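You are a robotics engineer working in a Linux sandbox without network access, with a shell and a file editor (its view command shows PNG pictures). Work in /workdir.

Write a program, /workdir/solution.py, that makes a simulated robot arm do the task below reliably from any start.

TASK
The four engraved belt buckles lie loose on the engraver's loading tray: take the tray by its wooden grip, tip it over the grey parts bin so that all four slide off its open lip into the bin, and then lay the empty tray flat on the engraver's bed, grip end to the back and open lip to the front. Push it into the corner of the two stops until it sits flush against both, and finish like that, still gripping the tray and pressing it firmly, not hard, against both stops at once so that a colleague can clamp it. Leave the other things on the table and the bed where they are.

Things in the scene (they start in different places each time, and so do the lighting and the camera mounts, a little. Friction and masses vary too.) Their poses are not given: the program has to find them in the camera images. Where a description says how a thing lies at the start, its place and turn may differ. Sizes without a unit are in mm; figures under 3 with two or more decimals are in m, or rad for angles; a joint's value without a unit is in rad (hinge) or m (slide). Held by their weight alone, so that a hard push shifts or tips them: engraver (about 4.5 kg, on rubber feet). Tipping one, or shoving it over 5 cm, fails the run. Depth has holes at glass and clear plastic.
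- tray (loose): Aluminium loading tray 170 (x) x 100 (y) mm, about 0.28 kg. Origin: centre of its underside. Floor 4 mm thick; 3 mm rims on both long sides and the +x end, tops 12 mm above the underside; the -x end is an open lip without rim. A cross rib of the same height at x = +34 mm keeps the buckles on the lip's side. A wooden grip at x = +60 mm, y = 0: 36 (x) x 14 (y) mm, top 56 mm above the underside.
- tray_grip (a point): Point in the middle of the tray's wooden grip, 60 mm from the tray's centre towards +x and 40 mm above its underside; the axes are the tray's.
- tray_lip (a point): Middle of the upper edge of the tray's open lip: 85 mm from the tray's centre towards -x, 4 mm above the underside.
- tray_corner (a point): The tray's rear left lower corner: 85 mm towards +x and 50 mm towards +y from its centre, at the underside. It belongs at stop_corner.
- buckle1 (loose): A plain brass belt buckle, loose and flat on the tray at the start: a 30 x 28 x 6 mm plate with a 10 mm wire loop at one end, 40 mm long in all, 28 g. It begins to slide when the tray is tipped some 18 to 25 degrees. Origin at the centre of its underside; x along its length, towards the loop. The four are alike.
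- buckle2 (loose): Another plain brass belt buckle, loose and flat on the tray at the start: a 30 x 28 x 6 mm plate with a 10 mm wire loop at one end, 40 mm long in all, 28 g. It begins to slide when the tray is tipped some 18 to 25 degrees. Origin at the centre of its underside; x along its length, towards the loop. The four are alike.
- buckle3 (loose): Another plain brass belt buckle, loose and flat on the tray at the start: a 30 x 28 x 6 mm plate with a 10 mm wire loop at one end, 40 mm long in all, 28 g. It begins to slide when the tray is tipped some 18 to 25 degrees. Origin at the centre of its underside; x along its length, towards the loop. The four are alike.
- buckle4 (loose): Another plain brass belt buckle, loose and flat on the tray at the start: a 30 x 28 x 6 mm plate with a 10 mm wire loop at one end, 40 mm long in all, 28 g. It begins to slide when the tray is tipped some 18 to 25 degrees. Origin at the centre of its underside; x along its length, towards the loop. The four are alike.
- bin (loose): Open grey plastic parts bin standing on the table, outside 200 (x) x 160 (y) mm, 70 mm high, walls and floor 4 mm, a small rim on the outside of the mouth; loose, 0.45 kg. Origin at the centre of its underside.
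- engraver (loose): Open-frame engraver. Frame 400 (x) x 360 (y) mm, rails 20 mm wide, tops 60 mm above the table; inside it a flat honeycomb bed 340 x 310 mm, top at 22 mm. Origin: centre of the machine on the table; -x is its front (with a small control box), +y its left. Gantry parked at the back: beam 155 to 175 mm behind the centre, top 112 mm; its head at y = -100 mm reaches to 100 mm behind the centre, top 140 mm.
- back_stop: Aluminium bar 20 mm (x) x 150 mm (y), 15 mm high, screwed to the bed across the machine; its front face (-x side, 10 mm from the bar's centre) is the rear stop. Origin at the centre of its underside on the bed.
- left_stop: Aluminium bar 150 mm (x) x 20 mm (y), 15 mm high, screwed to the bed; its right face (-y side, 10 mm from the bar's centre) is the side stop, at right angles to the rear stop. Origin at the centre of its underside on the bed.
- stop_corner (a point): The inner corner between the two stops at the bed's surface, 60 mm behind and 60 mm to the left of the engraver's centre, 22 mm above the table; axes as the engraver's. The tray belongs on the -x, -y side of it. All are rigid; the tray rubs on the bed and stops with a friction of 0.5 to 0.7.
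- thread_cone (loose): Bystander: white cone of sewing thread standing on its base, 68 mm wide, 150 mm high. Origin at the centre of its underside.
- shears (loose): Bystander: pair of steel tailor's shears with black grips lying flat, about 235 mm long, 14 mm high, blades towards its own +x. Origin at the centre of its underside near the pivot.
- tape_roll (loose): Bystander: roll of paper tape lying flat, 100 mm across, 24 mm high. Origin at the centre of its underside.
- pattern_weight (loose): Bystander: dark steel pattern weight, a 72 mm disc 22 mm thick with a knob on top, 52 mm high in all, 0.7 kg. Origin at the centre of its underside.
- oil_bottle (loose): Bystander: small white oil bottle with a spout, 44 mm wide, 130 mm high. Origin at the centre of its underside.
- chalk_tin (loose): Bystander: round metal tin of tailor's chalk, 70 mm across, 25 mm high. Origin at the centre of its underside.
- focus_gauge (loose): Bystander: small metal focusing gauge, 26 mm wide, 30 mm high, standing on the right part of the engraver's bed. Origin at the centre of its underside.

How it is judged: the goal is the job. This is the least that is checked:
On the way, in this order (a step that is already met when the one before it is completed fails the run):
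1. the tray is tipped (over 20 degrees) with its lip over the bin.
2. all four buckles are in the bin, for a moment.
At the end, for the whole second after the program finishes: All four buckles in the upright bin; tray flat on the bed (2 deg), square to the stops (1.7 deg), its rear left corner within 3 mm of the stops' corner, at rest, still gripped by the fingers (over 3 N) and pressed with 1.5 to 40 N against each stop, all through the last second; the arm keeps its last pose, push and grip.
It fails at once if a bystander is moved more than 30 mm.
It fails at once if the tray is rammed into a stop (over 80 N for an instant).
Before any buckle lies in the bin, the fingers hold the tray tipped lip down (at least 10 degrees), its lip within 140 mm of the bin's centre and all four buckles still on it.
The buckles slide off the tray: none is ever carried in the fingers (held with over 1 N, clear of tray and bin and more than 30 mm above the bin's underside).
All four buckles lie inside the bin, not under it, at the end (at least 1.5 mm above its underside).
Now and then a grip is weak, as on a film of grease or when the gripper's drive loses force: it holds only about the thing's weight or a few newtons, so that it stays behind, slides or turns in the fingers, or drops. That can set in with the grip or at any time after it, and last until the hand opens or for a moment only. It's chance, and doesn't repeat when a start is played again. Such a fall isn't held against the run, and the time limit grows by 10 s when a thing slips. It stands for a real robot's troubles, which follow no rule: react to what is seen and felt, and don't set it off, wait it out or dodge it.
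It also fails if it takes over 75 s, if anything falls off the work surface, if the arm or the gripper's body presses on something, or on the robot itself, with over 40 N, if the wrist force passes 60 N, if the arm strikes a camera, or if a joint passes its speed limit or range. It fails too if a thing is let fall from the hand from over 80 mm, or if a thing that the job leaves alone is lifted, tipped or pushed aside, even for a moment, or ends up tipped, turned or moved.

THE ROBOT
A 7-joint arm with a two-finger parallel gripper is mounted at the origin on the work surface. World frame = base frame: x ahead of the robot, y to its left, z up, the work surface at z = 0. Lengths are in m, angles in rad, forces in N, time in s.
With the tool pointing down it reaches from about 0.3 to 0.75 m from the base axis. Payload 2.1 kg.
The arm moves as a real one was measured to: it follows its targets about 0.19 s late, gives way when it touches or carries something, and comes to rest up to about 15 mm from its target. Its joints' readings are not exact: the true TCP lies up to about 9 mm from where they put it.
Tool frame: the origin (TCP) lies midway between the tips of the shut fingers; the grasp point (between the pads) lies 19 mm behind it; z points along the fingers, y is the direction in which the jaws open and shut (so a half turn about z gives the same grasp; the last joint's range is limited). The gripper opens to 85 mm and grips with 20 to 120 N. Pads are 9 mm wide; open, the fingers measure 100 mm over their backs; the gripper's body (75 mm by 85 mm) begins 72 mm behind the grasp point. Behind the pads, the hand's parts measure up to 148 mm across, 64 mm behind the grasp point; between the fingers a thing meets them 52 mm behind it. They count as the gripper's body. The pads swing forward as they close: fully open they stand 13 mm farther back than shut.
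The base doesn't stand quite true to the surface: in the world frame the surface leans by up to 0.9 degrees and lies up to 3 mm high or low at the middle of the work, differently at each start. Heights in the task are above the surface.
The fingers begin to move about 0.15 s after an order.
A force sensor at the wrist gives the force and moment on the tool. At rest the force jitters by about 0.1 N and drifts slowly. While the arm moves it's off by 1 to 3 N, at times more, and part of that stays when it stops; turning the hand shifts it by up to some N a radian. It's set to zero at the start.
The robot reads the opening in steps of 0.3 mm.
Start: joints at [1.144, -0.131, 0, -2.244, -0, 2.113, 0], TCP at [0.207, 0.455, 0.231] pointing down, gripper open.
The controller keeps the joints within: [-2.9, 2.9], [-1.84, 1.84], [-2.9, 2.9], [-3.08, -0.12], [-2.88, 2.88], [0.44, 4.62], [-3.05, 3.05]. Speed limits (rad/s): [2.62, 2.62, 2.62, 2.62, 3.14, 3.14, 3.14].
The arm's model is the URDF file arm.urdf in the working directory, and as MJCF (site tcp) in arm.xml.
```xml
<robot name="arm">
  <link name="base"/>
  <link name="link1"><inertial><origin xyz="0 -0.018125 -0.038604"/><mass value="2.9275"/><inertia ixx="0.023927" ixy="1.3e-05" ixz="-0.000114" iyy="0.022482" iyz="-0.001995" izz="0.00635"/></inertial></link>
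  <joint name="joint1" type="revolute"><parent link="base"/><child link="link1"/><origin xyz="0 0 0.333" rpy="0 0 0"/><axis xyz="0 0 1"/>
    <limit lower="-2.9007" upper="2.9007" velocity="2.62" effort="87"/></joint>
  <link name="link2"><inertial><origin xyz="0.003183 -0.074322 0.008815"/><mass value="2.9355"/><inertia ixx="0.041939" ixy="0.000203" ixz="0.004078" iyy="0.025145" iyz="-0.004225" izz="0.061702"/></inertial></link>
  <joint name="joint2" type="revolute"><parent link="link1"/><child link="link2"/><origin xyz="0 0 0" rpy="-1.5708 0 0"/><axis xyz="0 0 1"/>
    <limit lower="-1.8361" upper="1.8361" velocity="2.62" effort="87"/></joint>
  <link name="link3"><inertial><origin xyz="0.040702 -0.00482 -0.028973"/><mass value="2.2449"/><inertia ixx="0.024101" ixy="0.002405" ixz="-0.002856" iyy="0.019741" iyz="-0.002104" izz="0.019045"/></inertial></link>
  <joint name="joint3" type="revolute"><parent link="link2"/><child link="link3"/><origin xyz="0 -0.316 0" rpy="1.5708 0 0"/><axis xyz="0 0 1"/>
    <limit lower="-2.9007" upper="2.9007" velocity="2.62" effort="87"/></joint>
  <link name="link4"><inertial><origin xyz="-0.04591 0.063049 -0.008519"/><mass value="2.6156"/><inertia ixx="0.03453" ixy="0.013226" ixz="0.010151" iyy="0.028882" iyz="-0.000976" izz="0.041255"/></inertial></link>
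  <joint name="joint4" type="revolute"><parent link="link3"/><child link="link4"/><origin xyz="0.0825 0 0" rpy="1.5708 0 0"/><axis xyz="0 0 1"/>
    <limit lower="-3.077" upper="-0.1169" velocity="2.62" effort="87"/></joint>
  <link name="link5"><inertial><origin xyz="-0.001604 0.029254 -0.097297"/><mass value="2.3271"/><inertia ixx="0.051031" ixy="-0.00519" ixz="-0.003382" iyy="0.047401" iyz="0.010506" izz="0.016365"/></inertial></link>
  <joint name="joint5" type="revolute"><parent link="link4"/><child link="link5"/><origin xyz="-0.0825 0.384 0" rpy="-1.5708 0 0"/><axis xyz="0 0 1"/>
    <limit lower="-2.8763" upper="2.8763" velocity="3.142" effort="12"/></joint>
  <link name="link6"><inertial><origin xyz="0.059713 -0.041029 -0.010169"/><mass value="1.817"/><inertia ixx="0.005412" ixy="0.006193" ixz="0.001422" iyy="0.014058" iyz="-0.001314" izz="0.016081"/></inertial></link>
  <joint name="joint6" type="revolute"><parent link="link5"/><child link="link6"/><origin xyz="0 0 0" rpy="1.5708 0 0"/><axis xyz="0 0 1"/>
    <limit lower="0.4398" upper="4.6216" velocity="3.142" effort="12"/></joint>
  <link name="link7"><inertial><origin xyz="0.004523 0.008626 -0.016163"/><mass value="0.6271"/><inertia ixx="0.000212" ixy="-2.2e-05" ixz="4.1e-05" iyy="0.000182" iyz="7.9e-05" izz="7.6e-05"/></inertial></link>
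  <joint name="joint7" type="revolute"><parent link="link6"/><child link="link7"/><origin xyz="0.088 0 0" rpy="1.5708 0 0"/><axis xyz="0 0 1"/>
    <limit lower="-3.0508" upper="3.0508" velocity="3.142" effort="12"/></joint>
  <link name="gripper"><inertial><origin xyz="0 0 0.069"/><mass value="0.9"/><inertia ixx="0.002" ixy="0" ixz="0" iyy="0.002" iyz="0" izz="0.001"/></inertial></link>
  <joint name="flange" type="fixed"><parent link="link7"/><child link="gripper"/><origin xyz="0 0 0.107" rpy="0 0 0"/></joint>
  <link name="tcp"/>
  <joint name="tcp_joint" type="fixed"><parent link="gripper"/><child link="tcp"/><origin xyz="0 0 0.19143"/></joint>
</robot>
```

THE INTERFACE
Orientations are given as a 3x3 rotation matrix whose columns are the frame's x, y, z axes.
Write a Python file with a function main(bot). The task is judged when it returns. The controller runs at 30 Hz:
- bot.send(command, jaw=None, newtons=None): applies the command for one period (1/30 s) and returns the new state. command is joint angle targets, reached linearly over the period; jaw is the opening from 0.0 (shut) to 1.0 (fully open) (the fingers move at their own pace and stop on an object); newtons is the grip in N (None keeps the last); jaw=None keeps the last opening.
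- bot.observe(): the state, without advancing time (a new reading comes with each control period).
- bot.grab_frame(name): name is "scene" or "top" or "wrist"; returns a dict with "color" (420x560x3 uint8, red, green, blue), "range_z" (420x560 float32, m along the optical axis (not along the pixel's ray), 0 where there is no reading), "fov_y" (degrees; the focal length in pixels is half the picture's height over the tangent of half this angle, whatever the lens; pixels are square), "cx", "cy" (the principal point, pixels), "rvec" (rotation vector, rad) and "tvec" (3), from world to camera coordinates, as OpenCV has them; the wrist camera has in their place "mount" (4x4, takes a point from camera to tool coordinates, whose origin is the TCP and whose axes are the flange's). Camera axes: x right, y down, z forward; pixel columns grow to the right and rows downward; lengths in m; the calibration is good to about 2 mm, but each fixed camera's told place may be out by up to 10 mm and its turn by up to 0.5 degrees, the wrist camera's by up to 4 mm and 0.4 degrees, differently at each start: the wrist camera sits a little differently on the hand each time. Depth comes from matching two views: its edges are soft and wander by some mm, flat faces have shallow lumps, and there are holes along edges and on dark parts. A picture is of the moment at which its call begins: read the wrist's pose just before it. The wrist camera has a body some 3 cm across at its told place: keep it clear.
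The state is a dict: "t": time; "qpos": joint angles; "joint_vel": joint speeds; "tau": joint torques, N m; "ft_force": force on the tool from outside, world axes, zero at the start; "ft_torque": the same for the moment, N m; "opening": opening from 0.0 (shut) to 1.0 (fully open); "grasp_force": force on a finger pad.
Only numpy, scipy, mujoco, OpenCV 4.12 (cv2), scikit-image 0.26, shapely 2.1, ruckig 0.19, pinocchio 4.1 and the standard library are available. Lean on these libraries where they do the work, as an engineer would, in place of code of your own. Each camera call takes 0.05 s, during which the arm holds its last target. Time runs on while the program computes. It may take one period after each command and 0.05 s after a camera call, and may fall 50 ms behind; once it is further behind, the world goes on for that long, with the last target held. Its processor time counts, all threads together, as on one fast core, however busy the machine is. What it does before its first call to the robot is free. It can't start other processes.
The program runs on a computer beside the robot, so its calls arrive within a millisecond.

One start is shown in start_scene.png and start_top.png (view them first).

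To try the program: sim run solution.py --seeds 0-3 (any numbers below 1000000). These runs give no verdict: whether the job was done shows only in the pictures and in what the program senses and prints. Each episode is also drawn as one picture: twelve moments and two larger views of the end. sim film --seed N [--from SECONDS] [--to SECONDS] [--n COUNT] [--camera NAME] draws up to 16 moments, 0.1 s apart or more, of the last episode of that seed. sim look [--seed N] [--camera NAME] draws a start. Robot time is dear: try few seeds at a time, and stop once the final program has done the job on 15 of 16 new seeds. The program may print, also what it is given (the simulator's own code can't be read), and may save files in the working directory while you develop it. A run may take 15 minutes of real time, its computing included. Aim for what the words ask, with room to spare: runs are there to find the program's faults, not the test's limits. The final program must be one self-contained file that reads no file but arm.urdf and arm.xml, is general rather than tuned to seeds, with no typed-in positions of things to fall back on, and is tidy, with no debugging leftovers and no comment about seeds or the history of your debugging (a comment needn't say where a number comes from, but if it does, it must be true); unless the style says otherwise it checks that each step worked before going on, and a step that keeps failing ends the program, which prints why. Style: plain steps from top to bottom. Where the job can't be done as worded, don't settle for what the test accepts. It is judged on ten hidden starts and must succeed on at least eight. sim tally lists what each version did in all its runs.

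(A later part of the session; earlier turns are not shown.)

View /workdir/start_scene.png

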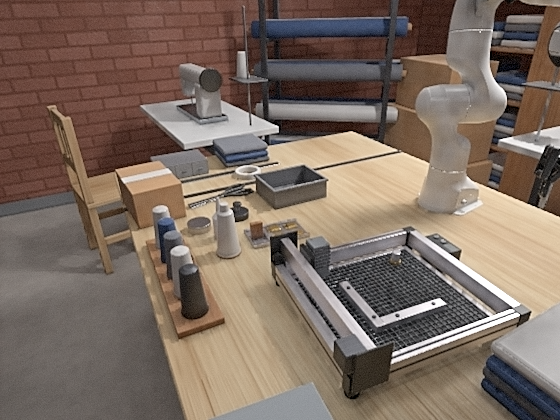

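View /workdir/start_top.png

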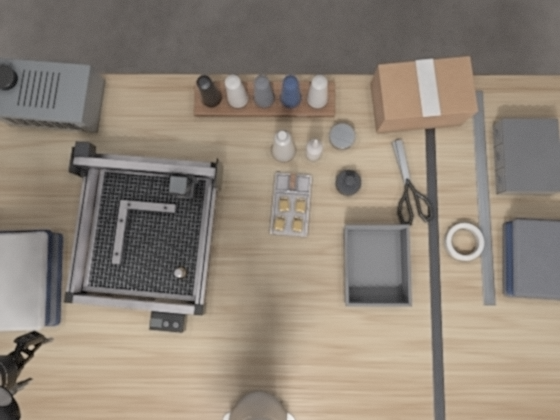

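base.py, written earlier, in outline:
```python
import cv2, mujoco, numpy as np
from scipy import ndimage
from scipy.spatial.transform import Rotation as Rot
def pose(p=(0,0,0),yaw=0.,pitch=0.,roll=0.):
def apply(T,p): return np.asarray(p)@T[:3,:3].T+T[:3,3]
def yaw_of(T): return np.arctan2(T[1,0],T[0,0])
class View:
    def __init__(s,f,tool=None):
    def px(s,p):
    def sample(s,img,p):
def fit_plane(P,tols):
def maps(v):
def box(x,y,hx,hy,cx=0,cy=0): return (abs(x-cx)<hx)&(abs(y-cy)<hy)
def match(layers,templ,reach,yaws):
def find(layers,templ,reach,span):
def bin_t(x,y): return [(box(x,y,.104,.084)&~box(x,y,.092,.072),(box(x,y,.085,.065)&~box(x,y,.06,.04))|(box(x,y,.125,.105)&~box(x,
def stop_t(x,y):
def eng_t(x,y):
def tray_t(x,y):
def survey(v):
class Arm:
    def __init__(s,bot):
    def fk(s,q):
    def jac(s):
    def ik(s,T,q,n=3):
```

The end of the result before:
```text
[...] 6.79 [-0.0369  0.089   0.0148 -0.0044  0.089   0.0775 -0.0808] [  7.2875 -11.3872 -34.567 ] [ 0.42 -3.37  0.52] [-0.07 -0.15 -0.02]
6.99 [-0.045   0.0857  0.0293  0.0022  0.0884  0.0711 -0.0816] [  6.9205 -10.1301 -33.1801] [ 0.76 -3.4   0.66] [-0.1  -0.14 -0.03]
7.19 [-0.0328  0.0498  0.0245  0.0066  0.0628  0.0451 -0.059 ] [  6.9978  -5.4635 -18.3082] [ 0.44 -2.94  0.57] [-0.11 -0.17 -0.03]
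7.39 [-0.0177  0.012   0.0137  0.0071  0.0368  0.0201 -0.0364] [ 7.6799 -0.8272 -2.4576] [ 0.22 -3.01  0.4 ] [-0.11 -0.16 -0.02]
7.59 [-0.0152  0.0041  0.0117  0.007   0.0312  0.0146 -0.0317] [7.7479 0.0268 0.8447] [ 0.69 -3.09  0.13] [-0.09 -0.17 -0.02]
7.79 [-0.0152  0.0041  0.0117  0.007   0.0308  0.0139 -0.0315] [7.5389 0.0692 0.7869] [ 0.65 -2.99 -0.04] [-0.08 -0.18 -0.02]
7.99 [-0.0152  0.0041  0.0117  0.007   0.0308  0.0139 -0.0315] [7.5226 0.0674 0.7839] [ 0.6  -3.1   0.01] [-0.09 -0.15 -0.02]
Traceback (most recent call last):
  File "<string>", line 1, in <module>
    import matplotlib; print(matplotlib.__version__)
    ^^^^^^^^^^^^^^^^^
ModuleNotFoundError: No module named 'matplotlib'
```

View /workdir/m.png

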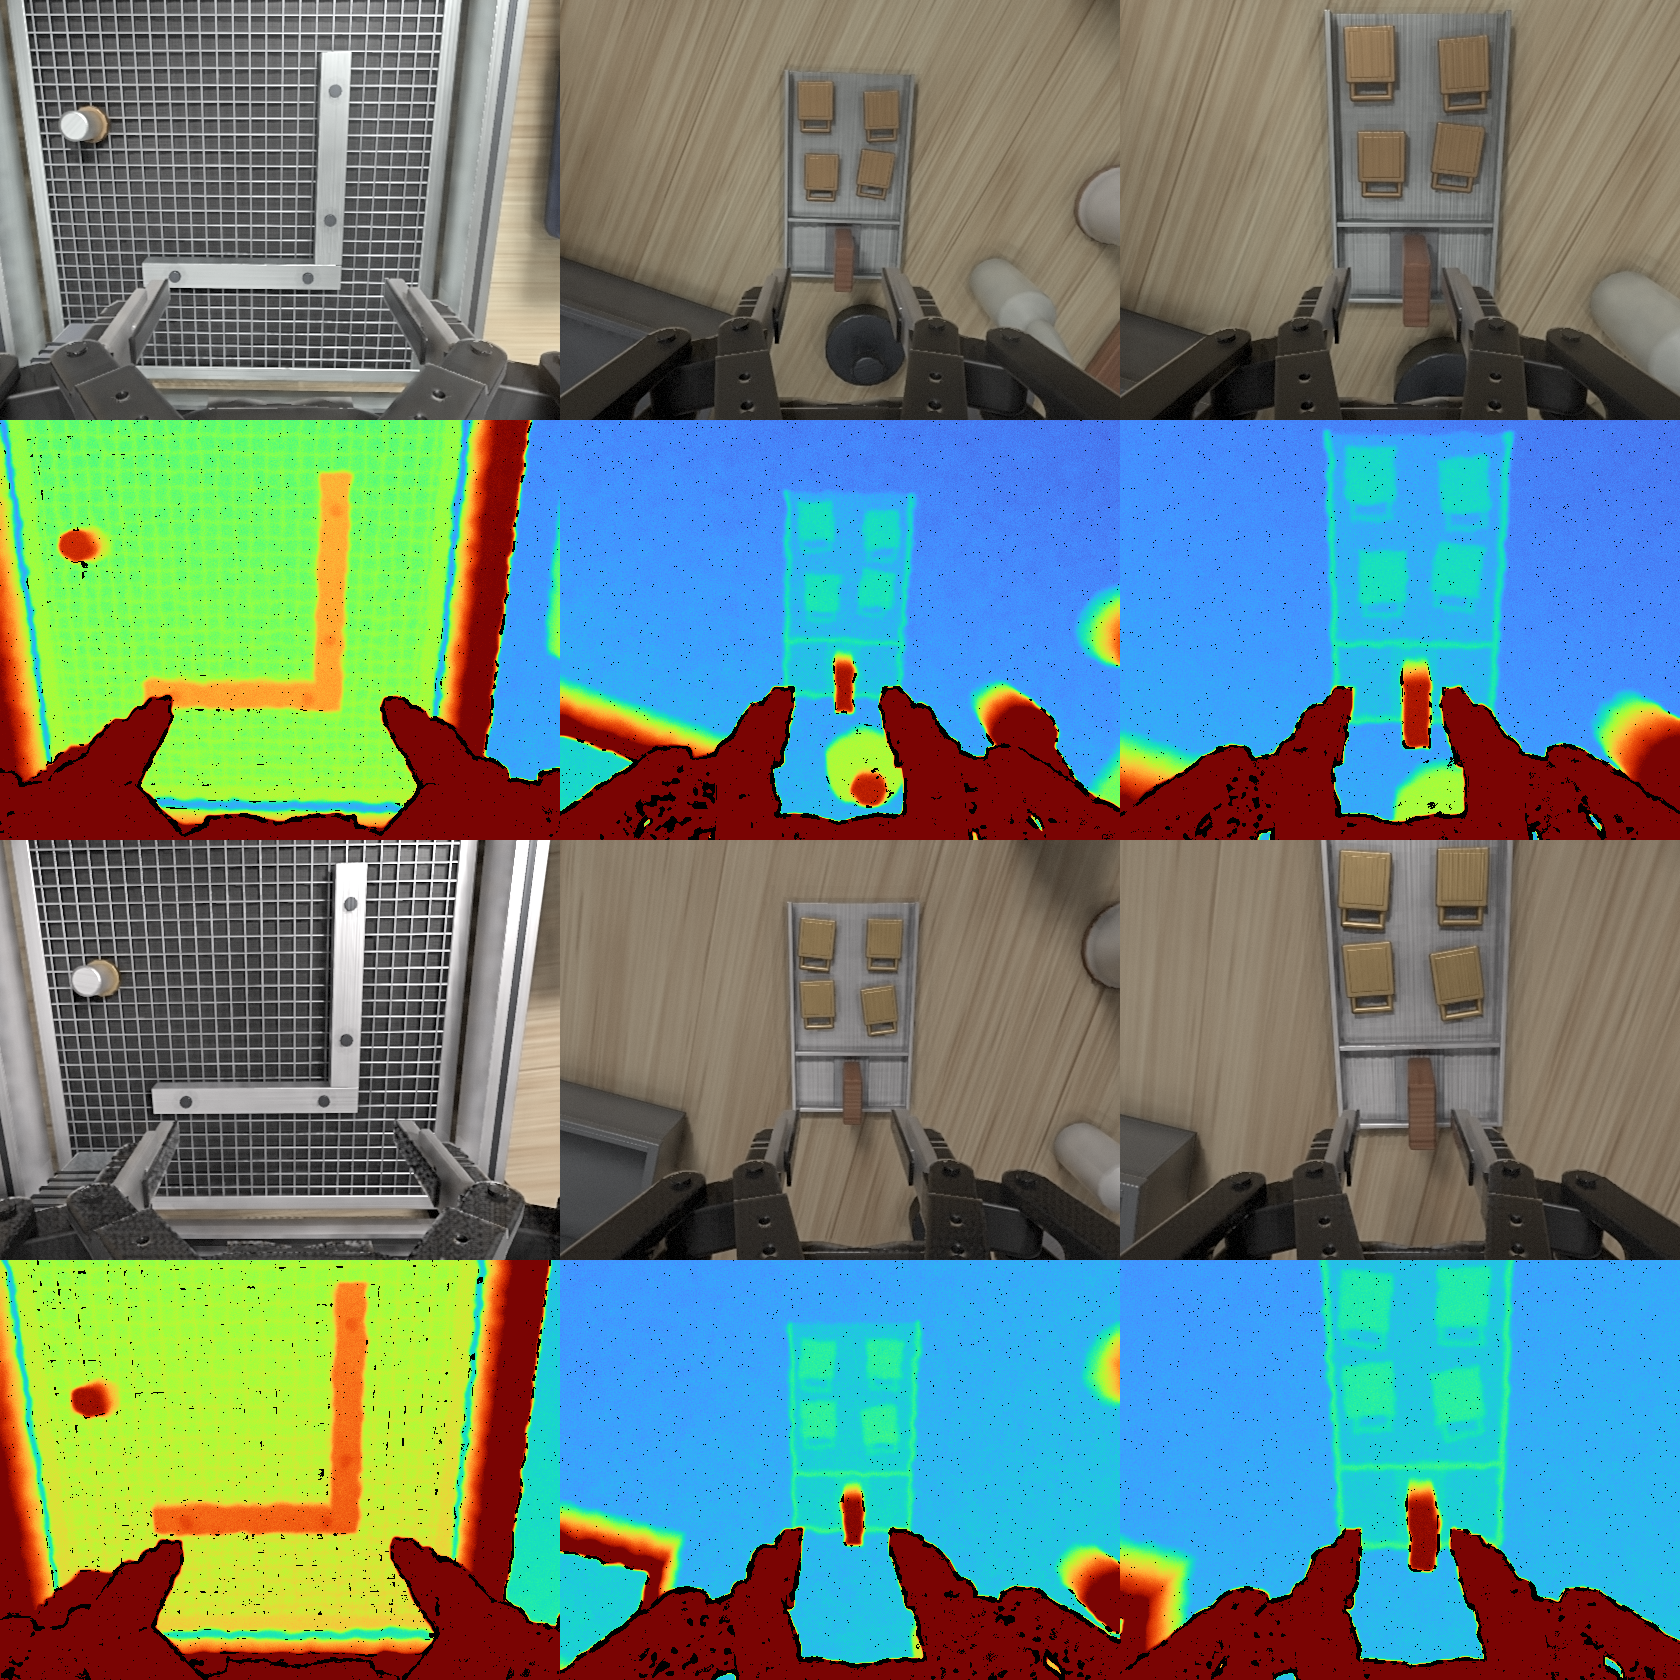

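```bash
cd /workdir; cat > id.py <<'E'
from base import *
import pickle,glob
np.set_printoptions(precision=3,suppress=True,linewidth=200)
a=Arm(None)
for delay in (0,1,2):
  A=[];B=[]
  for p in sorted(glob.glob('data/exp1*')):
    fr,log,_=pickle.load(open(p,'rb'))
    Q=np.array([s['qpos'] for q,s in log]);V=np.array([s['joint_vel'] for q,s in log]);C=np.array([q for q,s in log])
    for i in range(3,len(log)):
        s=log[i][1];a.d.qpos[:]=Q[i];a.d.qvel[:]=0;mujoco.mj_forward(a.m,a.d);g=a.d.qfrc_bias.copy();J=a.jac().copy()
        e=C[i-delay]-Q[i];Jt,Jr=J[:3],J[3:]
        A.append(np.c_[np.diag(e),-np.diag(V[i]),Jt.T@Jt@e,Jr.T@Jr@e,-Jt.T@Jt@V[i],-Jr.T@Jr@V[i],np.eye(7)]);B.append(s['tau']-g)
  A=np.vstack(A);B=np.hstack(B);x=np.linalg.lstsq(A,B,rcond=None)[0];print(delay,x,(A@x-B).reshape(-1,7).std(0),B.reshape(-1,7).std(0))
for j in range(7):
    k=abs(V[:,j])>.02;e=(C-Q)[:,j];acc=np.gradient(V[:,j])*30
    M=np.c_[V[k,j],np.sign(V[k,j]),acc[k],np.ones(k.sum())];x=np.linalg.lstsq(M,e[k],rcond=None)[0];print(j,x,(M@x-e[k]).std())
E
python id.py
```

```text
0 [ 47.881  38.059  55.547  19.206  25.365  22.078   9.106  11.127   8.23   12.132   4.952   4.071   3.949   1.49  133.87    6.399  16.814   1.429  -0.419  -0.215  -0.366   0.182   0.334  -0.009
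   0.105] [0.227 0.305 0.208 0.463 0.184 0.146 0.154] [0.828 1.106 0.81  0.903 0.762 0.447 0.315]
1 [ 54.147  44.864  68.875  22.945  26.066  26.363  10.809  11.196   9.245  12.857   6.307   3.478   4.587   1.75  186.621   7.868  19.453   1.388  -0.469  -0.138  -0.448   0.04    0.288  -0.075
   0.086] [0.227 0.244 0.226 0.366 0.132 0.166 0.106] [0.828 1.106 0.81  0.903 0.762 0.447 0.315]
2 [ 52.811  52.606  84.946  23.438  26.629  32.45   12.469   9.822  10.053  12.545   6.728   2.784   5.206   1.719 252.509   6.795  20.474   0.978  -0.616  -0.071  -0.58   -0.086   0.275  -0.146
   0.099] [0.292 0.213 0.308 0.268 0.117 0.25  0.086] [0.828 1.106 0.81  0.903 0.762 0.447 0.315]
0 [ 0.135  0.005  0.017 -0.005] 0.00540518727047328
1 [ 0.225  0.026  0.027 -0.011] 0.0073443415346539824
2 [0.15  0.008 0.013 0.004] 0.0007794311570766245
3 [ 0.268  0.019  0.021 -0.001] 0.011384316112613795
4 [0.187 0.027 0.013 0.001] 0.0033765627796622814
5 [0.198 0.006 0.02  0.006] 0.009974749798290317
6 [ 0.225  0.017  0.012 -0.005] 0.00883531112523235
```

```bash
cd /workdir; cat > ik.py <<'E'
from base import *
np.set_printoptions(precision=2,suppress=True,linewidth=200)
a=Arm(None);D=pose(roll=np.pi)
def ik(T,q,q3):
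    q=q.copy()
    for _ in range(100):
        C=a.fk(q);e=np.r_[T[:3,3]-C[:3,3],cv2.Rodrigues(T[:3,:3]@C[:3,:3].T)[0].ravel(),q3-q[2]]
        J=np.vstack([a.jac(),np.eye(7)[2]]);q+=.3*np.linalg.solve(J,e)
    return q
q0=np.array([0,.3,0,-2.2,0,2.5,0])
for r in (.28,.3,.45,.55,.68,.74):
  for z in (.02,.19):
    for q3 in(0,.4,.8): print(r,z,q3,ik(pose((r,0,z))@D,q0,q3))
for b in((.29,-.3),(.42,-.3),(.3,-.41),(.42,-.41)):
    T=pose((*b,.06),np.pi/2,-.7)@pose((.145+.02,0,.018))@D
    print(b,ik(T,np.array([-.5,0,0,-2.2,0,2.3,-2]),0))
E
python ik.py
```

```text
0.28 0.02 0 [-0.   -0.26  0.   -3.1  -0.    2.83 -0.  ]
0.28 0.02 0.4 [-0.28 -0.27  0.4  -3.09  0.34  2.82 -0.22]
0.28 0.02 0.8 [-0.58 -0.32  0.8  -3.06  0.66  2.76 -0.43]
0.28 0.19 0 [-0.   -0.85  0.   -2.93  0.    2.08 -0.  ]
0.28 0.19 0.4 [-0.38 -0.91  0.4  -2.92  0.35  2.02 -0.29]
0.28 0.19 0.8 [-0.83 -1.16  0.8  -2.87  0.74  1.79 -0.63]
0.3 0.02 0 [-0.   -0.2   0.   -3.04 -0.    2.83 -0.  ]
0.3 0.02 0.4 [-0.31 -0.22  0.4  -3.03  0.27  2.82 -0.18]
0.3 0.02 0.8 [-0.63 -0.26  0.8  -3.01  0.55  2.78 -0.36]
0.3 0.19 0 [-0.   -0.76  0.   -2.88  0.    2.12 -0.  ]
0.3 0.19 0.4 [-0.39 -0.82  0.4  -2.87  0.33  2.07 -0.27]
0.3 0.19 0.8 [-0.82 -1.04  0.8  -2.83  0.71  1.87 -0.59]
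0.45 0.02 0 [-0.    0.15  0.   -2.57 -0.    2.71 -0.  ]
0.45 0.02 0.4 [-0.42  0.16  0.4  -2.57 -0.15  2.71  0.11]
0.45 0.02 0.8 [-0.86  0.22  0.8  -2.56 -0.36  2.68  0.26]
0.45 0.19 0 [-0.   -0.23  0.   -2.46 -0.    2.23 -0.  ]
0.45 0.19 0.4 [-0.41 -0.25  0.4  -2.46  0.12  2.23 -0.09]
0.45 0.19 0.8 [-0.82 -0.33  0.8  -2.45  0.29  2.2  -0.22]
0.55 0.02 0 [-0.    0.36  0.   -2.22  0.    2.58 -0.  ]
0.55 0.02 0.4 [-0.41  0.39  0.4  -2.22 -0.27  2.56  0.19]
0.55 0.02 0.8 [-0.82  0.52  0.8  -2.19 -0.62  2.47  0.42]
0.55 0.19 0 [-0.    0.06  0.   -2.13 -0.    2.19 -0.  ]
0.55 0.19 0.4 [-0.4   0.06  0.4  -2.13 -0.03  2.19  0.02]
0.55 0.19 0.8 [-0.79  0.09  0.8  -2.13 -0.07  2.19  0.05]
0.68 0.02 0 [-0.    0.67  0.   -1.68  0.    2.35 -0.  ]
0.68 0.02 0.4 [-0.35  0.72  0.4  -1.67 -0.35  2.31  0.21]
0.68 0.02 0.8 [-0.66  0.88  0.8  -1.64 -0.74  2.19  0.41]
0.68 0.19 0 [-0.    0.45  0.   -1.58  0.    2.02 -0.  ]
0.68 0.19 0.4 [-0.33  0.48  0.4  -1.58 -0.2   2.01  0.12]
0.68 0.19 0.8 [-0.63  0.59  0.8  -1.56 -0.44  1.96  0.25]
0.74 0.02 0 [-0.    0.86  0.   -1.34  0.    2.2  -0.  ]
0.74 0.02 0.4 [-0.29  0.9   0.4  -1.33 -0.38  2.16  0.19]
0.74 0.02 0.8 [-0.53  1.05  0.8  -1.3  -0.77  2.04  0.35]
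0.74 0.19 0 [-0.    0.67  0.   -1.21  0.    1.89 -0.  ]
0.74 0.19 0.4 [-0.27  0.71  0.4  -1.21 -0.27  1.87  0.12]
0.74 0.19 0.8 [-0.5   0.82  0.8  -1.19 -0.57  1.79  0.25]
(0.29, -0.3) [-0.91 -0.06  0.   -2.36  0.41  1.7  -2.66]
(0.42, -0.3) [-0.72  0.18  0.   -2.06  0.51  1.72 -2.51]
(0.3, -0.41) [-1.02  0.21  0.   -2.01  0.35  1.59 -2.71]
(0.42, -0.41) [-0.86  0.41  0.   -1.73  0.43  1.57 -2.56]
```

```bash
cd /workdir; cat > lib.py <<'E'
"""Empty the loading tray into the parts bin, then press it into the corner of the engraver's stops."""
import cv2
import mujoco
import numpy as np
from numpy.linalg import inv, norm
from scipy import ndimage, optimize
from scipy.spatial.transform import Rotation

cv2.setNumThreads(1)

DT = 1 / 30
CAMERA_TIME = 0.05
WRIST_TURN = 2.98                       # how far the last joint is ever asked to turn


class Failed(Exception):
    """A step did not work and there is nothing left to try."""


class Slipped(Exception):
    """The tray no longer sits in the fingers as it was taken."""


# ---------------------------------------------------------------- geometry

def pose(x=0.0, y=0.0, z=0.0, yaw=0.0, pitch=0.0, roll=0.0):
    frame = np.eye(4)
    frame[:3, :3] = Rotation.from_euler("ZYX", [yaw, pitch, roll]).as_matrix()
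    frame[:3, 3] = x, y, z
    return frame


def coords(frame, near_yaw=0.0):
    """The inverse of pose(), with the yaw within half a turn of near_yaw."""
    yaw, pitch, roll = Rotation.from_matrix(frame[:3, :3]).as_euler("ZYX")
    return np.r_[frame[:3, 3], near_yaw + wrap(yaw - near_yaw), pitch, roll]


def wrap(angle):
    return (angle + np.pi) % (2 * np.pi) - np.pi


def apply(frame, points):
    return np.asarray(points) @ frame[:3, :3].T + frame[:3, 3]


def angle_between(a, b):
    return np.arccos(np.clip(a @ b, -1, 1))


def box(x, y, half_x, half_y, at_x=0.0, at_y=0.0):
    return (abs(x - at_x) < half_x) & (abs(y - at_y) < half_y)


def onto_plane(frame, plane):
    """The frame, dropped and tilted onto a plane given as (point, upward normal)."""
    point, normal = plane
    x_axis = frame[:3, 0] - normal * (frame[:3, 0] @ normal)
    x_axis /= norm(x_axis)
    result = np.eye(4)
    result[:3, :3] = np.c_[x_axis, np.cross(normal, x_axis), normal]
    result[:3, 3] = frame[:3, 3] - normal * ((frame[:3, 3] - point) @ normal)
    return result


def fit_plane(points, up, max_tilt, tolerance):
    """The best-supported plane within max_tilt of facing up, as (point, normal); None if there is none."""
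    if len(points) < 200:
        return None
    rng = np.random.default_rng(0)
    points = points[rng.integers(len(points), size=2500)]
    a, b, c = points[:900].reshape(3, -1, 3)
    normals = np.cross(b - a, c - a)
    normals /= norm(normals, axis=1, keepdims=True) + 1e-12
    support = (abs(points[-600:] @ normals.T - (a * normals).sum(1)) < tolerance).sum(0)
    support[abs(normals @ up) < np.cos(max_tilt)] = 0
    if support.max() < 60:
        return None
    point, normal = a[support.argmax()], normals[support.argmax()]
    for _ in range(4):
        near = points[abs((points - point) @ normal) < tolerance]
        point, normal = near.mean(0), np.linalg.eigh(np.cov(near.T))[1][:, 0]
    return point, normal * np.sign(normal @ up)


DOWN = pose(roll=np.pi)                 # a tool that points down along a frame's z axis
GRASP = pose(0.058, 0, 0.018)           # the fingertips in the tray's frame
LIP = pose(-0.085)


# ---------------------------------------------------------------- seeing

class View:
    """One picture, with its depth readings as points in the world."""

    def __init__(self, picture, tool=None):
        self.color, depth = picture["color"], picture["range_z"]
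        self.focal = depth.shape[0] / 2 / np.tan(np.radians(picture["fov_y"]) / 2)
        self.centre = np.array([picture["cx"], picture["cy"]])
        if tool is None:
            to_camera = np.eye(4)
            to_camera[:3, :3] = Rotation.from_rotvec(np.ravel(picture["rvec"])).as_matrix()
            to_camera[:3, 3] = np.ravel(picture["tvec"])
            self.camera = inv(to_camera)
        else:
            self.camera = tool @ picture["mount"]
        rows, cols = np.nonzero(depth > 0)
        z = depth[rows, cols, None]
        self.points = apply(self.camera, np.c_[(np.c_[cols, rows] - self.centre) / self.focal * z, z])
        self.hsv = cv2.cvtColor(self.color, cv2.COLOR_RGB2HSV)[rows, cols]


class HeightMap:
    """Heights and colours of a view's points above the xy plane of a frame."""

    def __init__(self, view, frame, xs, ys, cell, ceiling=np.inf):
        self.frame, self.cell, self.corner = frame, cell, np.array([xs[0], ys[0]])
        shape = round((xs[1] - xs[0]) / cell), round((ys[1] - ys[0]) / cell)
        points = apply(inv(frame), view.points)
        cells = np.rint((points[:, :2] - self.corner) / cell).astype(int)
        used = np.flatnonzero(((cells >= 0) & (cells < shape)).all(1) & (points[:, 2] < ceiling))
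        used = used[np.argsort(points[used, 2])]
        highest = np.full(shape, -1)
        highest[tuple(cells[used].T)] = used
        gap, nearest = ndimage.distance_transform_edt(highest < 0, return_indices=True)
        highest = highest[tuple(nearest)]
        self.seen = gap < 2
        self.height = points[highest, 2].astype(np.float32)
        self.hsv = view.hsv[highest]

    def read(self, layer, xy):
        cells = (xy - self.corner) / self.cell
        return ndimage.map_coordinates(layer, np.moveaxis(cells, -1, 0), order=1, mode="nearest")

    def locate(self, layers, shape, reach, yaws):
        """Where a shape fits best, as (pose, score up to 1).

        shape(x, y) gives, for each layer, where in the thing's own frame it is set and where it is not."""
        n = int(reach / self.cell)
        u, v = np.meshgrid(*[self.cell * np.arange(-n, n + 1)] * 2, indexing="ij")
        layers = [layer.astype(np.float32) for layer in layers]

        def kernels(yaw):
            c, s = np.cos(yaw), np.sin(yaw)
            return [np.float32(on / on.sum() - off / off.sum()) for on, off in shape(c * u + s * v, c * v - s * u)]

        best = -np.inf
        for yaw in yaws:
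            score = sum(cv2.filter2D(layer, -1, kernel, borderType=cv2.BORDER_CONSTANT)
                        for layer, kernel in zip(layers, kernels(yaw)))
            if score.max() > best:
                best = score.max()
                start = np.r_[self.corner + self.cell * np.array(np.unravel_index(score.argmax(), score.shape)), yaw]

        terms = [(cv2.GaussianBlur(layer, (0, 0), 1.0), np.c_[u[k != 0], v[k != 0]], k[k != 0])
                 for layer, k in zip(layers, kernels(0.0))]

        def misfit(p):
            turn = np.array([[np.cos(p[2]), np.sin(p[2])], [-np.sin(p[2]), np.cos(p[2])]])
            return -sum(self.read(layer, xy @ turn + p[:2]) @ weights for layer, xy, weights in terms)

        simplex = start + np.vstack([np.zeros(3), np.diag([self.cell, self.cell, 0.02])])
        fit = optimize.minimize(misfit, start, method="Nelder-Mead",
                                options=dict(initial_simplex=simplex, xatol=2e-4, fatol=1e-3, maxfev=100))
        return self.frame @ pose(fit.x[0], fit.x[1], 0, fit.x[2]), -fit.fun / len(layers)


def bin_shape(x, y):
    rim = box(x, y, 0.104, 0.084) & ~box(x, y, 0.092, 0.072)
    inside = box(x, y, 0.085, 0.065) & ~box(x, y, 0.06, 0.04)
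    outside = box(x, y, 0.125, 0.105) & ~box(x, y, 0.112, 0.092)
    return [(rim, inside | outside)]


def engraver_shape(x, y):
    rails = box(x, y, 0.2, 0.18) & ~box(x, y, 0.18, 0.16)
    inside = box(x, y, 0.173, 0.153) & ~box(x, y, 0.15, 0.13)
    outside = box(x, y, 0.225, 0.205) & ~box(x, y, 0.207, 0.187)
    gantry = box(x, y, 0.01, 0.18, 0.165) | box(x, y, 0.03, 0.02, 0.13, -0.1)
    return [(rails, inside | outside), (gantry, box(x, y, 0.14, 0.18, -0.06))]


def stops_shape(x, y):
    """The two bars, about their inner corner."""
    def bars(margin):
        return (box(x, y, 0.01 + margin, 0.075 + margin, 0.01, -0.055)
                | box(x, y, 0.075 + margin, 0.01 + margin, -0.075, 0.01))
    return [(bars(0), bars(0.01) & ~bars(0))]


def tray_outline(x, y):
    """The tray as it shows from afar: a grey rectangle with the grip standing on it."""
    tray = box(x, y, 0.085, 0.05)
    return [(tray & ~box(x, y, 0.073, 0.038), box(x, y, 0.1, 0.065) & ~box(x, y, 0.087, 0.052)),
            (box(x, y, 0.018, 0.007, 0.06), tray & ~box(x, y, 0.028, 0.017, 0.06))]


def tray_relief(x, y):
    """The tray as it shows from near: its rims and rib."""
    def ridges(half):
        return (box(x, abs(y), 0.085, half, 0, 0.0485) | box(x, y, half, 0.05, 0.0835)
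                | box(x, y, half, 0.05, 0.034))
    return [(ridges(0.002), ridges(0.008) & ~ridges(0.004))]


def survey(view):
    """A height map of the whole table from the top camera."""
    x, y, z = view.points.T
    table = fit_plane(view.points[box(x, y, 0.33, 0.6, 0.43) & (abs(z) < 0.04)], np.eye(3)[2], 0.06, 0.004)
    if table is None:
        raise Failed("the table does not show in the top camera")
    return HeightMap(view, onto_plane(np.eye(4), table), (0.0, 0.88), (-0.68, 0.68), 0.004)


def required(name, found, least):
    frame, score = found
    if score < least:
        raise Failed(f"cannot find the {name} (best fit {score:.2f})")
    return frame


def find_bin(table):
    rim = (table.height > 0.04) & (table.height < 0.09)
    return required("bin", table.locate([rim], bin_shape, 0.165, np.radians(range(-90, 90, 5))), 0.4)


def find_engraver(table):
    layers = [table.height > 0.045, table.height > 0.085]
    return required("engraver", table.locate(layers, engraver_shape, 0.305, np.radians(range(-45, 46, 3))), 0.55)


def find_tray(table):
    ground = cv2.morphologyEx(cv2.blur(table.height, (3, 3)), cv2.MORPH_OPEN, np.ones((11, 11)))
    grey = (table.hsv[..., 1] < 35) & (table.height < 0.025)
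    peak = (table.height - ground > 0.025) & (table.height < 0.075)
    return required("tray", table.locate([grey, peak], tray_outline, 0.12, np.radians(range(-180, 180, 6))), 0.5)


def measure_stops(view, guess):
    """The stops' inner corner on the bed, from a wrist view."""
    x, y, z = apply(inv(guess), view.points).T
    bed = fit_plane(view.points[box(x, y, 0.11, 0.11, -0.06, -0.05) & (abs(z) < 0.035)], guess[:3, 2], 0.1, 0.003)
    if bed is None:
        raise Failed("the engraver's bed does not show in the wrist camera")
    near = HeightMap(view, onto_plane(guess, bed), (-0.19, 0.07), (-0.17, 0.07), 0.002, ceiling=0.03)
    raised = np.clip((near.height - 0.004) / 0.007, 0, 1) * near.seen
    return required("stops", near.locate([raised], stops_shape, 0.165, np.radians(range(-6, 7, 2))), 0.4)


def measure_tray(view, guess, max_tilt=0.3, max_yaw=9):
    """The tray's pose from a wrist view, as (pose, score)."""
    x, y, z = apply(inv(guess), view.points).T
    grey = view.hsv[:, 1] < 60
    floor = fit_plane(view.points[box(x, y, 0.08, 0.042) & (abs(z) < 0.03) & grey], guess[:3, 2], max_tilt, 0.0012)
    if floor is None:
        return guess, 0.0
    near = HeightMap(view, onto_plane(guess, floor), (-0.12, 0.12), (-0.085, 0.085), 0.0015, ceiling=0.012)
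    raised = np.clip(near.height / 0.005, 0, 1) * near.seen
    frame, score = near.locate([raised], tray_relief, 0.11, np.radians(np.arange(-max_yaw, max_yaw + 1, 3)))
    return frame @ pose(z=-0.004), score


# ---------------------------------------------------------------- moving

class Arm:
    """Cartesian moves, with an outer loop that takes up the arm's lag, sag and stiction."""

    LAG, GAIN, INTEGRAL_GAIN = 0.18, 1.0, 5.0
    STICTION = np.array([0.005, 0.015, 0.007, 0.015, 0.02, 0.008, 0.01])

    def __init__(self, bot):
        self.model = mujoco.MjModel.from_xml_path("arm.xml")
        self.data = mujoco.MjData(self.model)
        self.low, self.high = self.model.jnt_range.T + [[0.03], [-0.03]]
        self.bot = bot
        self.state = bot.observe()
        self.aim = self.state["qpos"].copy()        # where the joints ought to be
        self.command = self.aim.copy()              # what the controller is told
        self.trim = np.zeros(7)

    def fk(self, q):
        self.data.qpos[:] = q
        mujoco.mj_kinematics(self.model, self.data)
        frame = np.eye(4)
        frame[:3, :3], frame[:3, 3] = self.data.site_xmat[0].reshape(3, 3), self.data.site_xpos[0]
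        return frame

    def jacobian(self, q):
        self.fk(q)
        mujoco.mj_comPos(self.model, self.data)
        jacobian = np.zeros((6, 7))
        mujoco.mj_jacSite(self.model, self.data, jacobian[:3], jacobian[3:], 0)
        return jacobian

    def ik(self, tool, q):
        """Joints near q for a tool pose; the spare freedom keeps the elbow upright."""
        for _ in range(2):
            now = self.fk(q)
            error = np.r_[tool[:3, 3] - now[:3, 3], cv2.Rodrigues(tool[:3, :3] @ now[:3, :3].T)[0].ravel()]
            jacobian = self.jacobian(q)
            upright = -0.1 * q[2] * np.eye(7)[2]
            q = q + upright + jacobian.T @ np.linalg.solve(jacobian @ jacobian.T + 1e-5 * np.eye(6),
                                                           error - jacobian @ upright)
        return np.clip(q, self.low, self.high)

    @property
    def tool(self):
        return self.fk(self.state["qpos"])

    @property
    def yaw(self):
        """The hand's heading, counted through whole turns."""
        return self.aim[0] + self.aim[2] - self.aim[6]

    def send(self, command, **grip):
        self.command = np.clip(command, self.low, self.high)
        self.state = self.bot.send(self.command, **grip)

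    def track(self, aim, elapsed=DT, **grip):
        speed = (aim - self.aim) / elapsed
        error = self.aim + speed * (elapsed - DT) - self.state["qpos"]
        self.trim = np.clip(self.trim + self.INTEGRAL_GAIN * DT * np.clip(error, -0.015, 0.015), -0.06, 0.06)
        self.aim = aim
        lead = self.LAG * speed + self.STICTION * np.tanh(speed / 0.03)
        self.send(aim + lead + self.GAIN * error + self.trim, **grip)

    def wait(self, seconds, **grip):
        for _ in range(round(seconds / DT)):
            self.track(self.aim, **grip)

    def move(self, waypoints, to_tool=DOWN, speed=0.45, turn=1.6, watch=None, **grip):
        """Lead a frame, in which the tool is at to_tool, through waypoints given as pose() arguments.

        watch() is called each period and returns the time it took."""
        start = coords(self.fk(self.aim) @ inv(to_tool), self.yaw)
        legs = np.diff([start] + [np.r_[w, np.zeros(6 - len(w))] for w in waypoints], axis=0)
        effort = np.maximum(norm(legs[:, :3], axis=1) / speed, norm(legs[:, 3:], axis=1) / turn)
        lengths = np.hypot(1.875 * effort, 0.4)
        begins = np.r_[0, np.cumsum(lengths[:-1] - 0.35 * np.minimum(lengths[:-1], lengths[1:]))]
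        clock, force = 0.0, self.state["ft_force"]
        while clock < begins[-1] + lengths[-1]:
            elapsed = DT + (watch() if watch else 0.0)
            clock += elapsed
            u = np.clip((clock - begins) / lengths, 0, 1)
            here = start + (u ** 3 * (10 - 15 * u + 6 * u * u)) @ legs
            self.track(self.ik(pose(*here) @ to_tool, self.aim), elapsed, **grip)
            if norm(self.state["ft_force"] - force) > 25:
                raise Failed("bumped")

    def look(self):
        self.state = self.bot.observe()
        return View(self.bot.grab_frame("wrist"), self.tool)
E
cat > t2.py <<'E'
from lib import *
import pickle,glob,time
np.set_printoptions(precision=4,suppress=True,linewidth=200)
class B:
    def observe(s): return dict(qpos=np.zeros(7))
import lib
lib.required=lambda n,f,l:(print(n,round(f[1],2),end=' '),f[0])[1]
for p in sorted(glob.glob('data/start*')):
    t0=time.time();t=survey(View(pickle.load(open(p,'rb'))['top']))
    print([coords(f(t))[:4] for f in(find_bin,find_engraver,find_tray)],round(time.time()-t0,2))
for p in sorted(glob.glob('data/exp1*')):
    fr,log,(c,b,t,s)=pickle.load(open(p,'rb'))
    for n,st,T,f in fr:
        t0=time.time();v=View(f,T);t1=time.time()
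        if n=='stops': print(np.array(s),coords(measure_stops(v,pose(s[1],s[2],.022,s[3]))))
        else: F,sc=measure_tray(v,pose(t[1],t[2],0,t[3]));print(np.array(t),coords(F),sc)
        print(t1-t0,time.time()-t1)
E
OPENBLAS_NUM_THREADS=1 python t2.py
```

```text
bin 0.52 engraver 0.79 tray 0.7 [array([ 0.3418, -0.3567, -0.0027, -0.1245]), array([ 0.4539,  0.3094, -0.0035,  0.0128]), array([ 0.4753, -0.0045, -0.0022,  0.9699])] 4.36
bin 0.58 engraver 0.83 tray 0.71 [array([ 0.3198, -0.3981,  0.0079,  0.0241]), array([ 0.4961,  0.312 ,  0.0043, -0.    ]), array([ 0.592 , -0.0223,  0.0046,  2.333 ])] 4.29
bin 0.64 engraver 0.8 tray 0.66 [array([ 0.3044, -0.3402,  0.0039, -0.1344]), array([ 0.4725,  0.311 ,  0.0121, -0.08  ]), array([0.5566, 0.0053, 0.0088, 0.3322])] 3.78
bin 0.62 engraver 0.82 tray 0.67 [array([ 0.368 , -0.3485, -0.0045,  0.0546]), array([ 0.5157,  0.2887, -0.0071, -0.1076]), array([ 0.5085, -0.0922, -0.0065,  0.0753])] 3.22
bin 0.58 engraver 0.8 tray 0.65 [array([ 0.4051, -0.2987,  0.0038,  0.0937]), array([ 0.552 ,  0.256 , -0.0015, -0.0001]), array([ 0.5126, -0.123 ,  0.0015, -0.0887])] 3.77
bin 0.59 engraver 0.81 tray 0.72 [array([ 0.4202, -0.3297, -0.0045, -0.072 ]), array([ 0.503 ,  0.2975,  0.0037, -0.0641]), array([ 0.6478, -0.0923,  0.0012, -2.1124])] 3.23
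bin 0.58 engraver 0.81 tray 0.66 [array([ 0.3086, -0.2947,  0.0089, -0.0554]), array([ 0.4892,  0.3039,  0.0126, -0.1267]), array([ 0.5354, -0.0931,  0.0095, -1.3372])] 3.32
bin 0.53 engraver 0.81 tray 0.61 [array([ 0.3189, -0.3009, -0.0113, -0.0555]), array([ 0.5703,  0.2803, -0.0043, -0.0172]), array([ 0.6155, -0.1053, -0.0091, -2.7999])] 3.19
bin 0.54 engraver 0.8 tray 0.67 [array([ 0.406 , -0.3276,  0.0034, -0.0845]), array([0.4662, 0.3316, 0.0002, 0.0577]), array([ 0.5371, -0.0858,  0.0016, -2.293 ])] 3.81
bin 0.64 engraver 0.8 tray 0.66 [array([ 0.4076, -0.3527, -0.0032,  0.0707]), array([ 0.4276,  0.3204,  0.0004, -0.023 ]), array([ 0.5285, -0.1078, -0.0033, -1.1508])] 3.29
stops 0.67 [ 0.8641  0.489   0.3789 -0.0175] [ 0.5088  0.3666  0.0251 -0.0175 -0.0133  0.0002]
0.05450844764709473 0.16442608833312988
[ 0.865   0.528  -0.108  -1.1345] [ 0.542  -0.1295  0.0045 -1.1343 -0.02   -0.0094] 0.5403269529342651
0.021837234497070312 0.09386634826660156
[ 0.865   0.528  -0.108  -1.1345] [ 0.5393 -0.1292  0.0037 -1.146  -0.0209 -0.0068] 0.5633790493011475
0.019586801528930664 0.10168194770812988
stops 0.66 [ 0.8756  0.5558  0.3551 -0.1396] [ 0.565   0.3564  0.032  -0.1083 -0.0235  0.005 ]
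0.03921914100646973 0.09837627410888672
[ 0.847   0.536  -0.092  -1.3439] [ 0.5433 -0.1062  0.0077 -1.3206 -0.0121  0.0061] 0.5744521617889404
0.01764392852783203 0.09166765213012695
[ 0.847   0.536  -0.092  -1.3439] [ 0.5411 -0.1056  0.0068 -1.3218 -0.0131  0.0062] 0.5415986180305481
0.018205642700195312 0.09891605377197266
```

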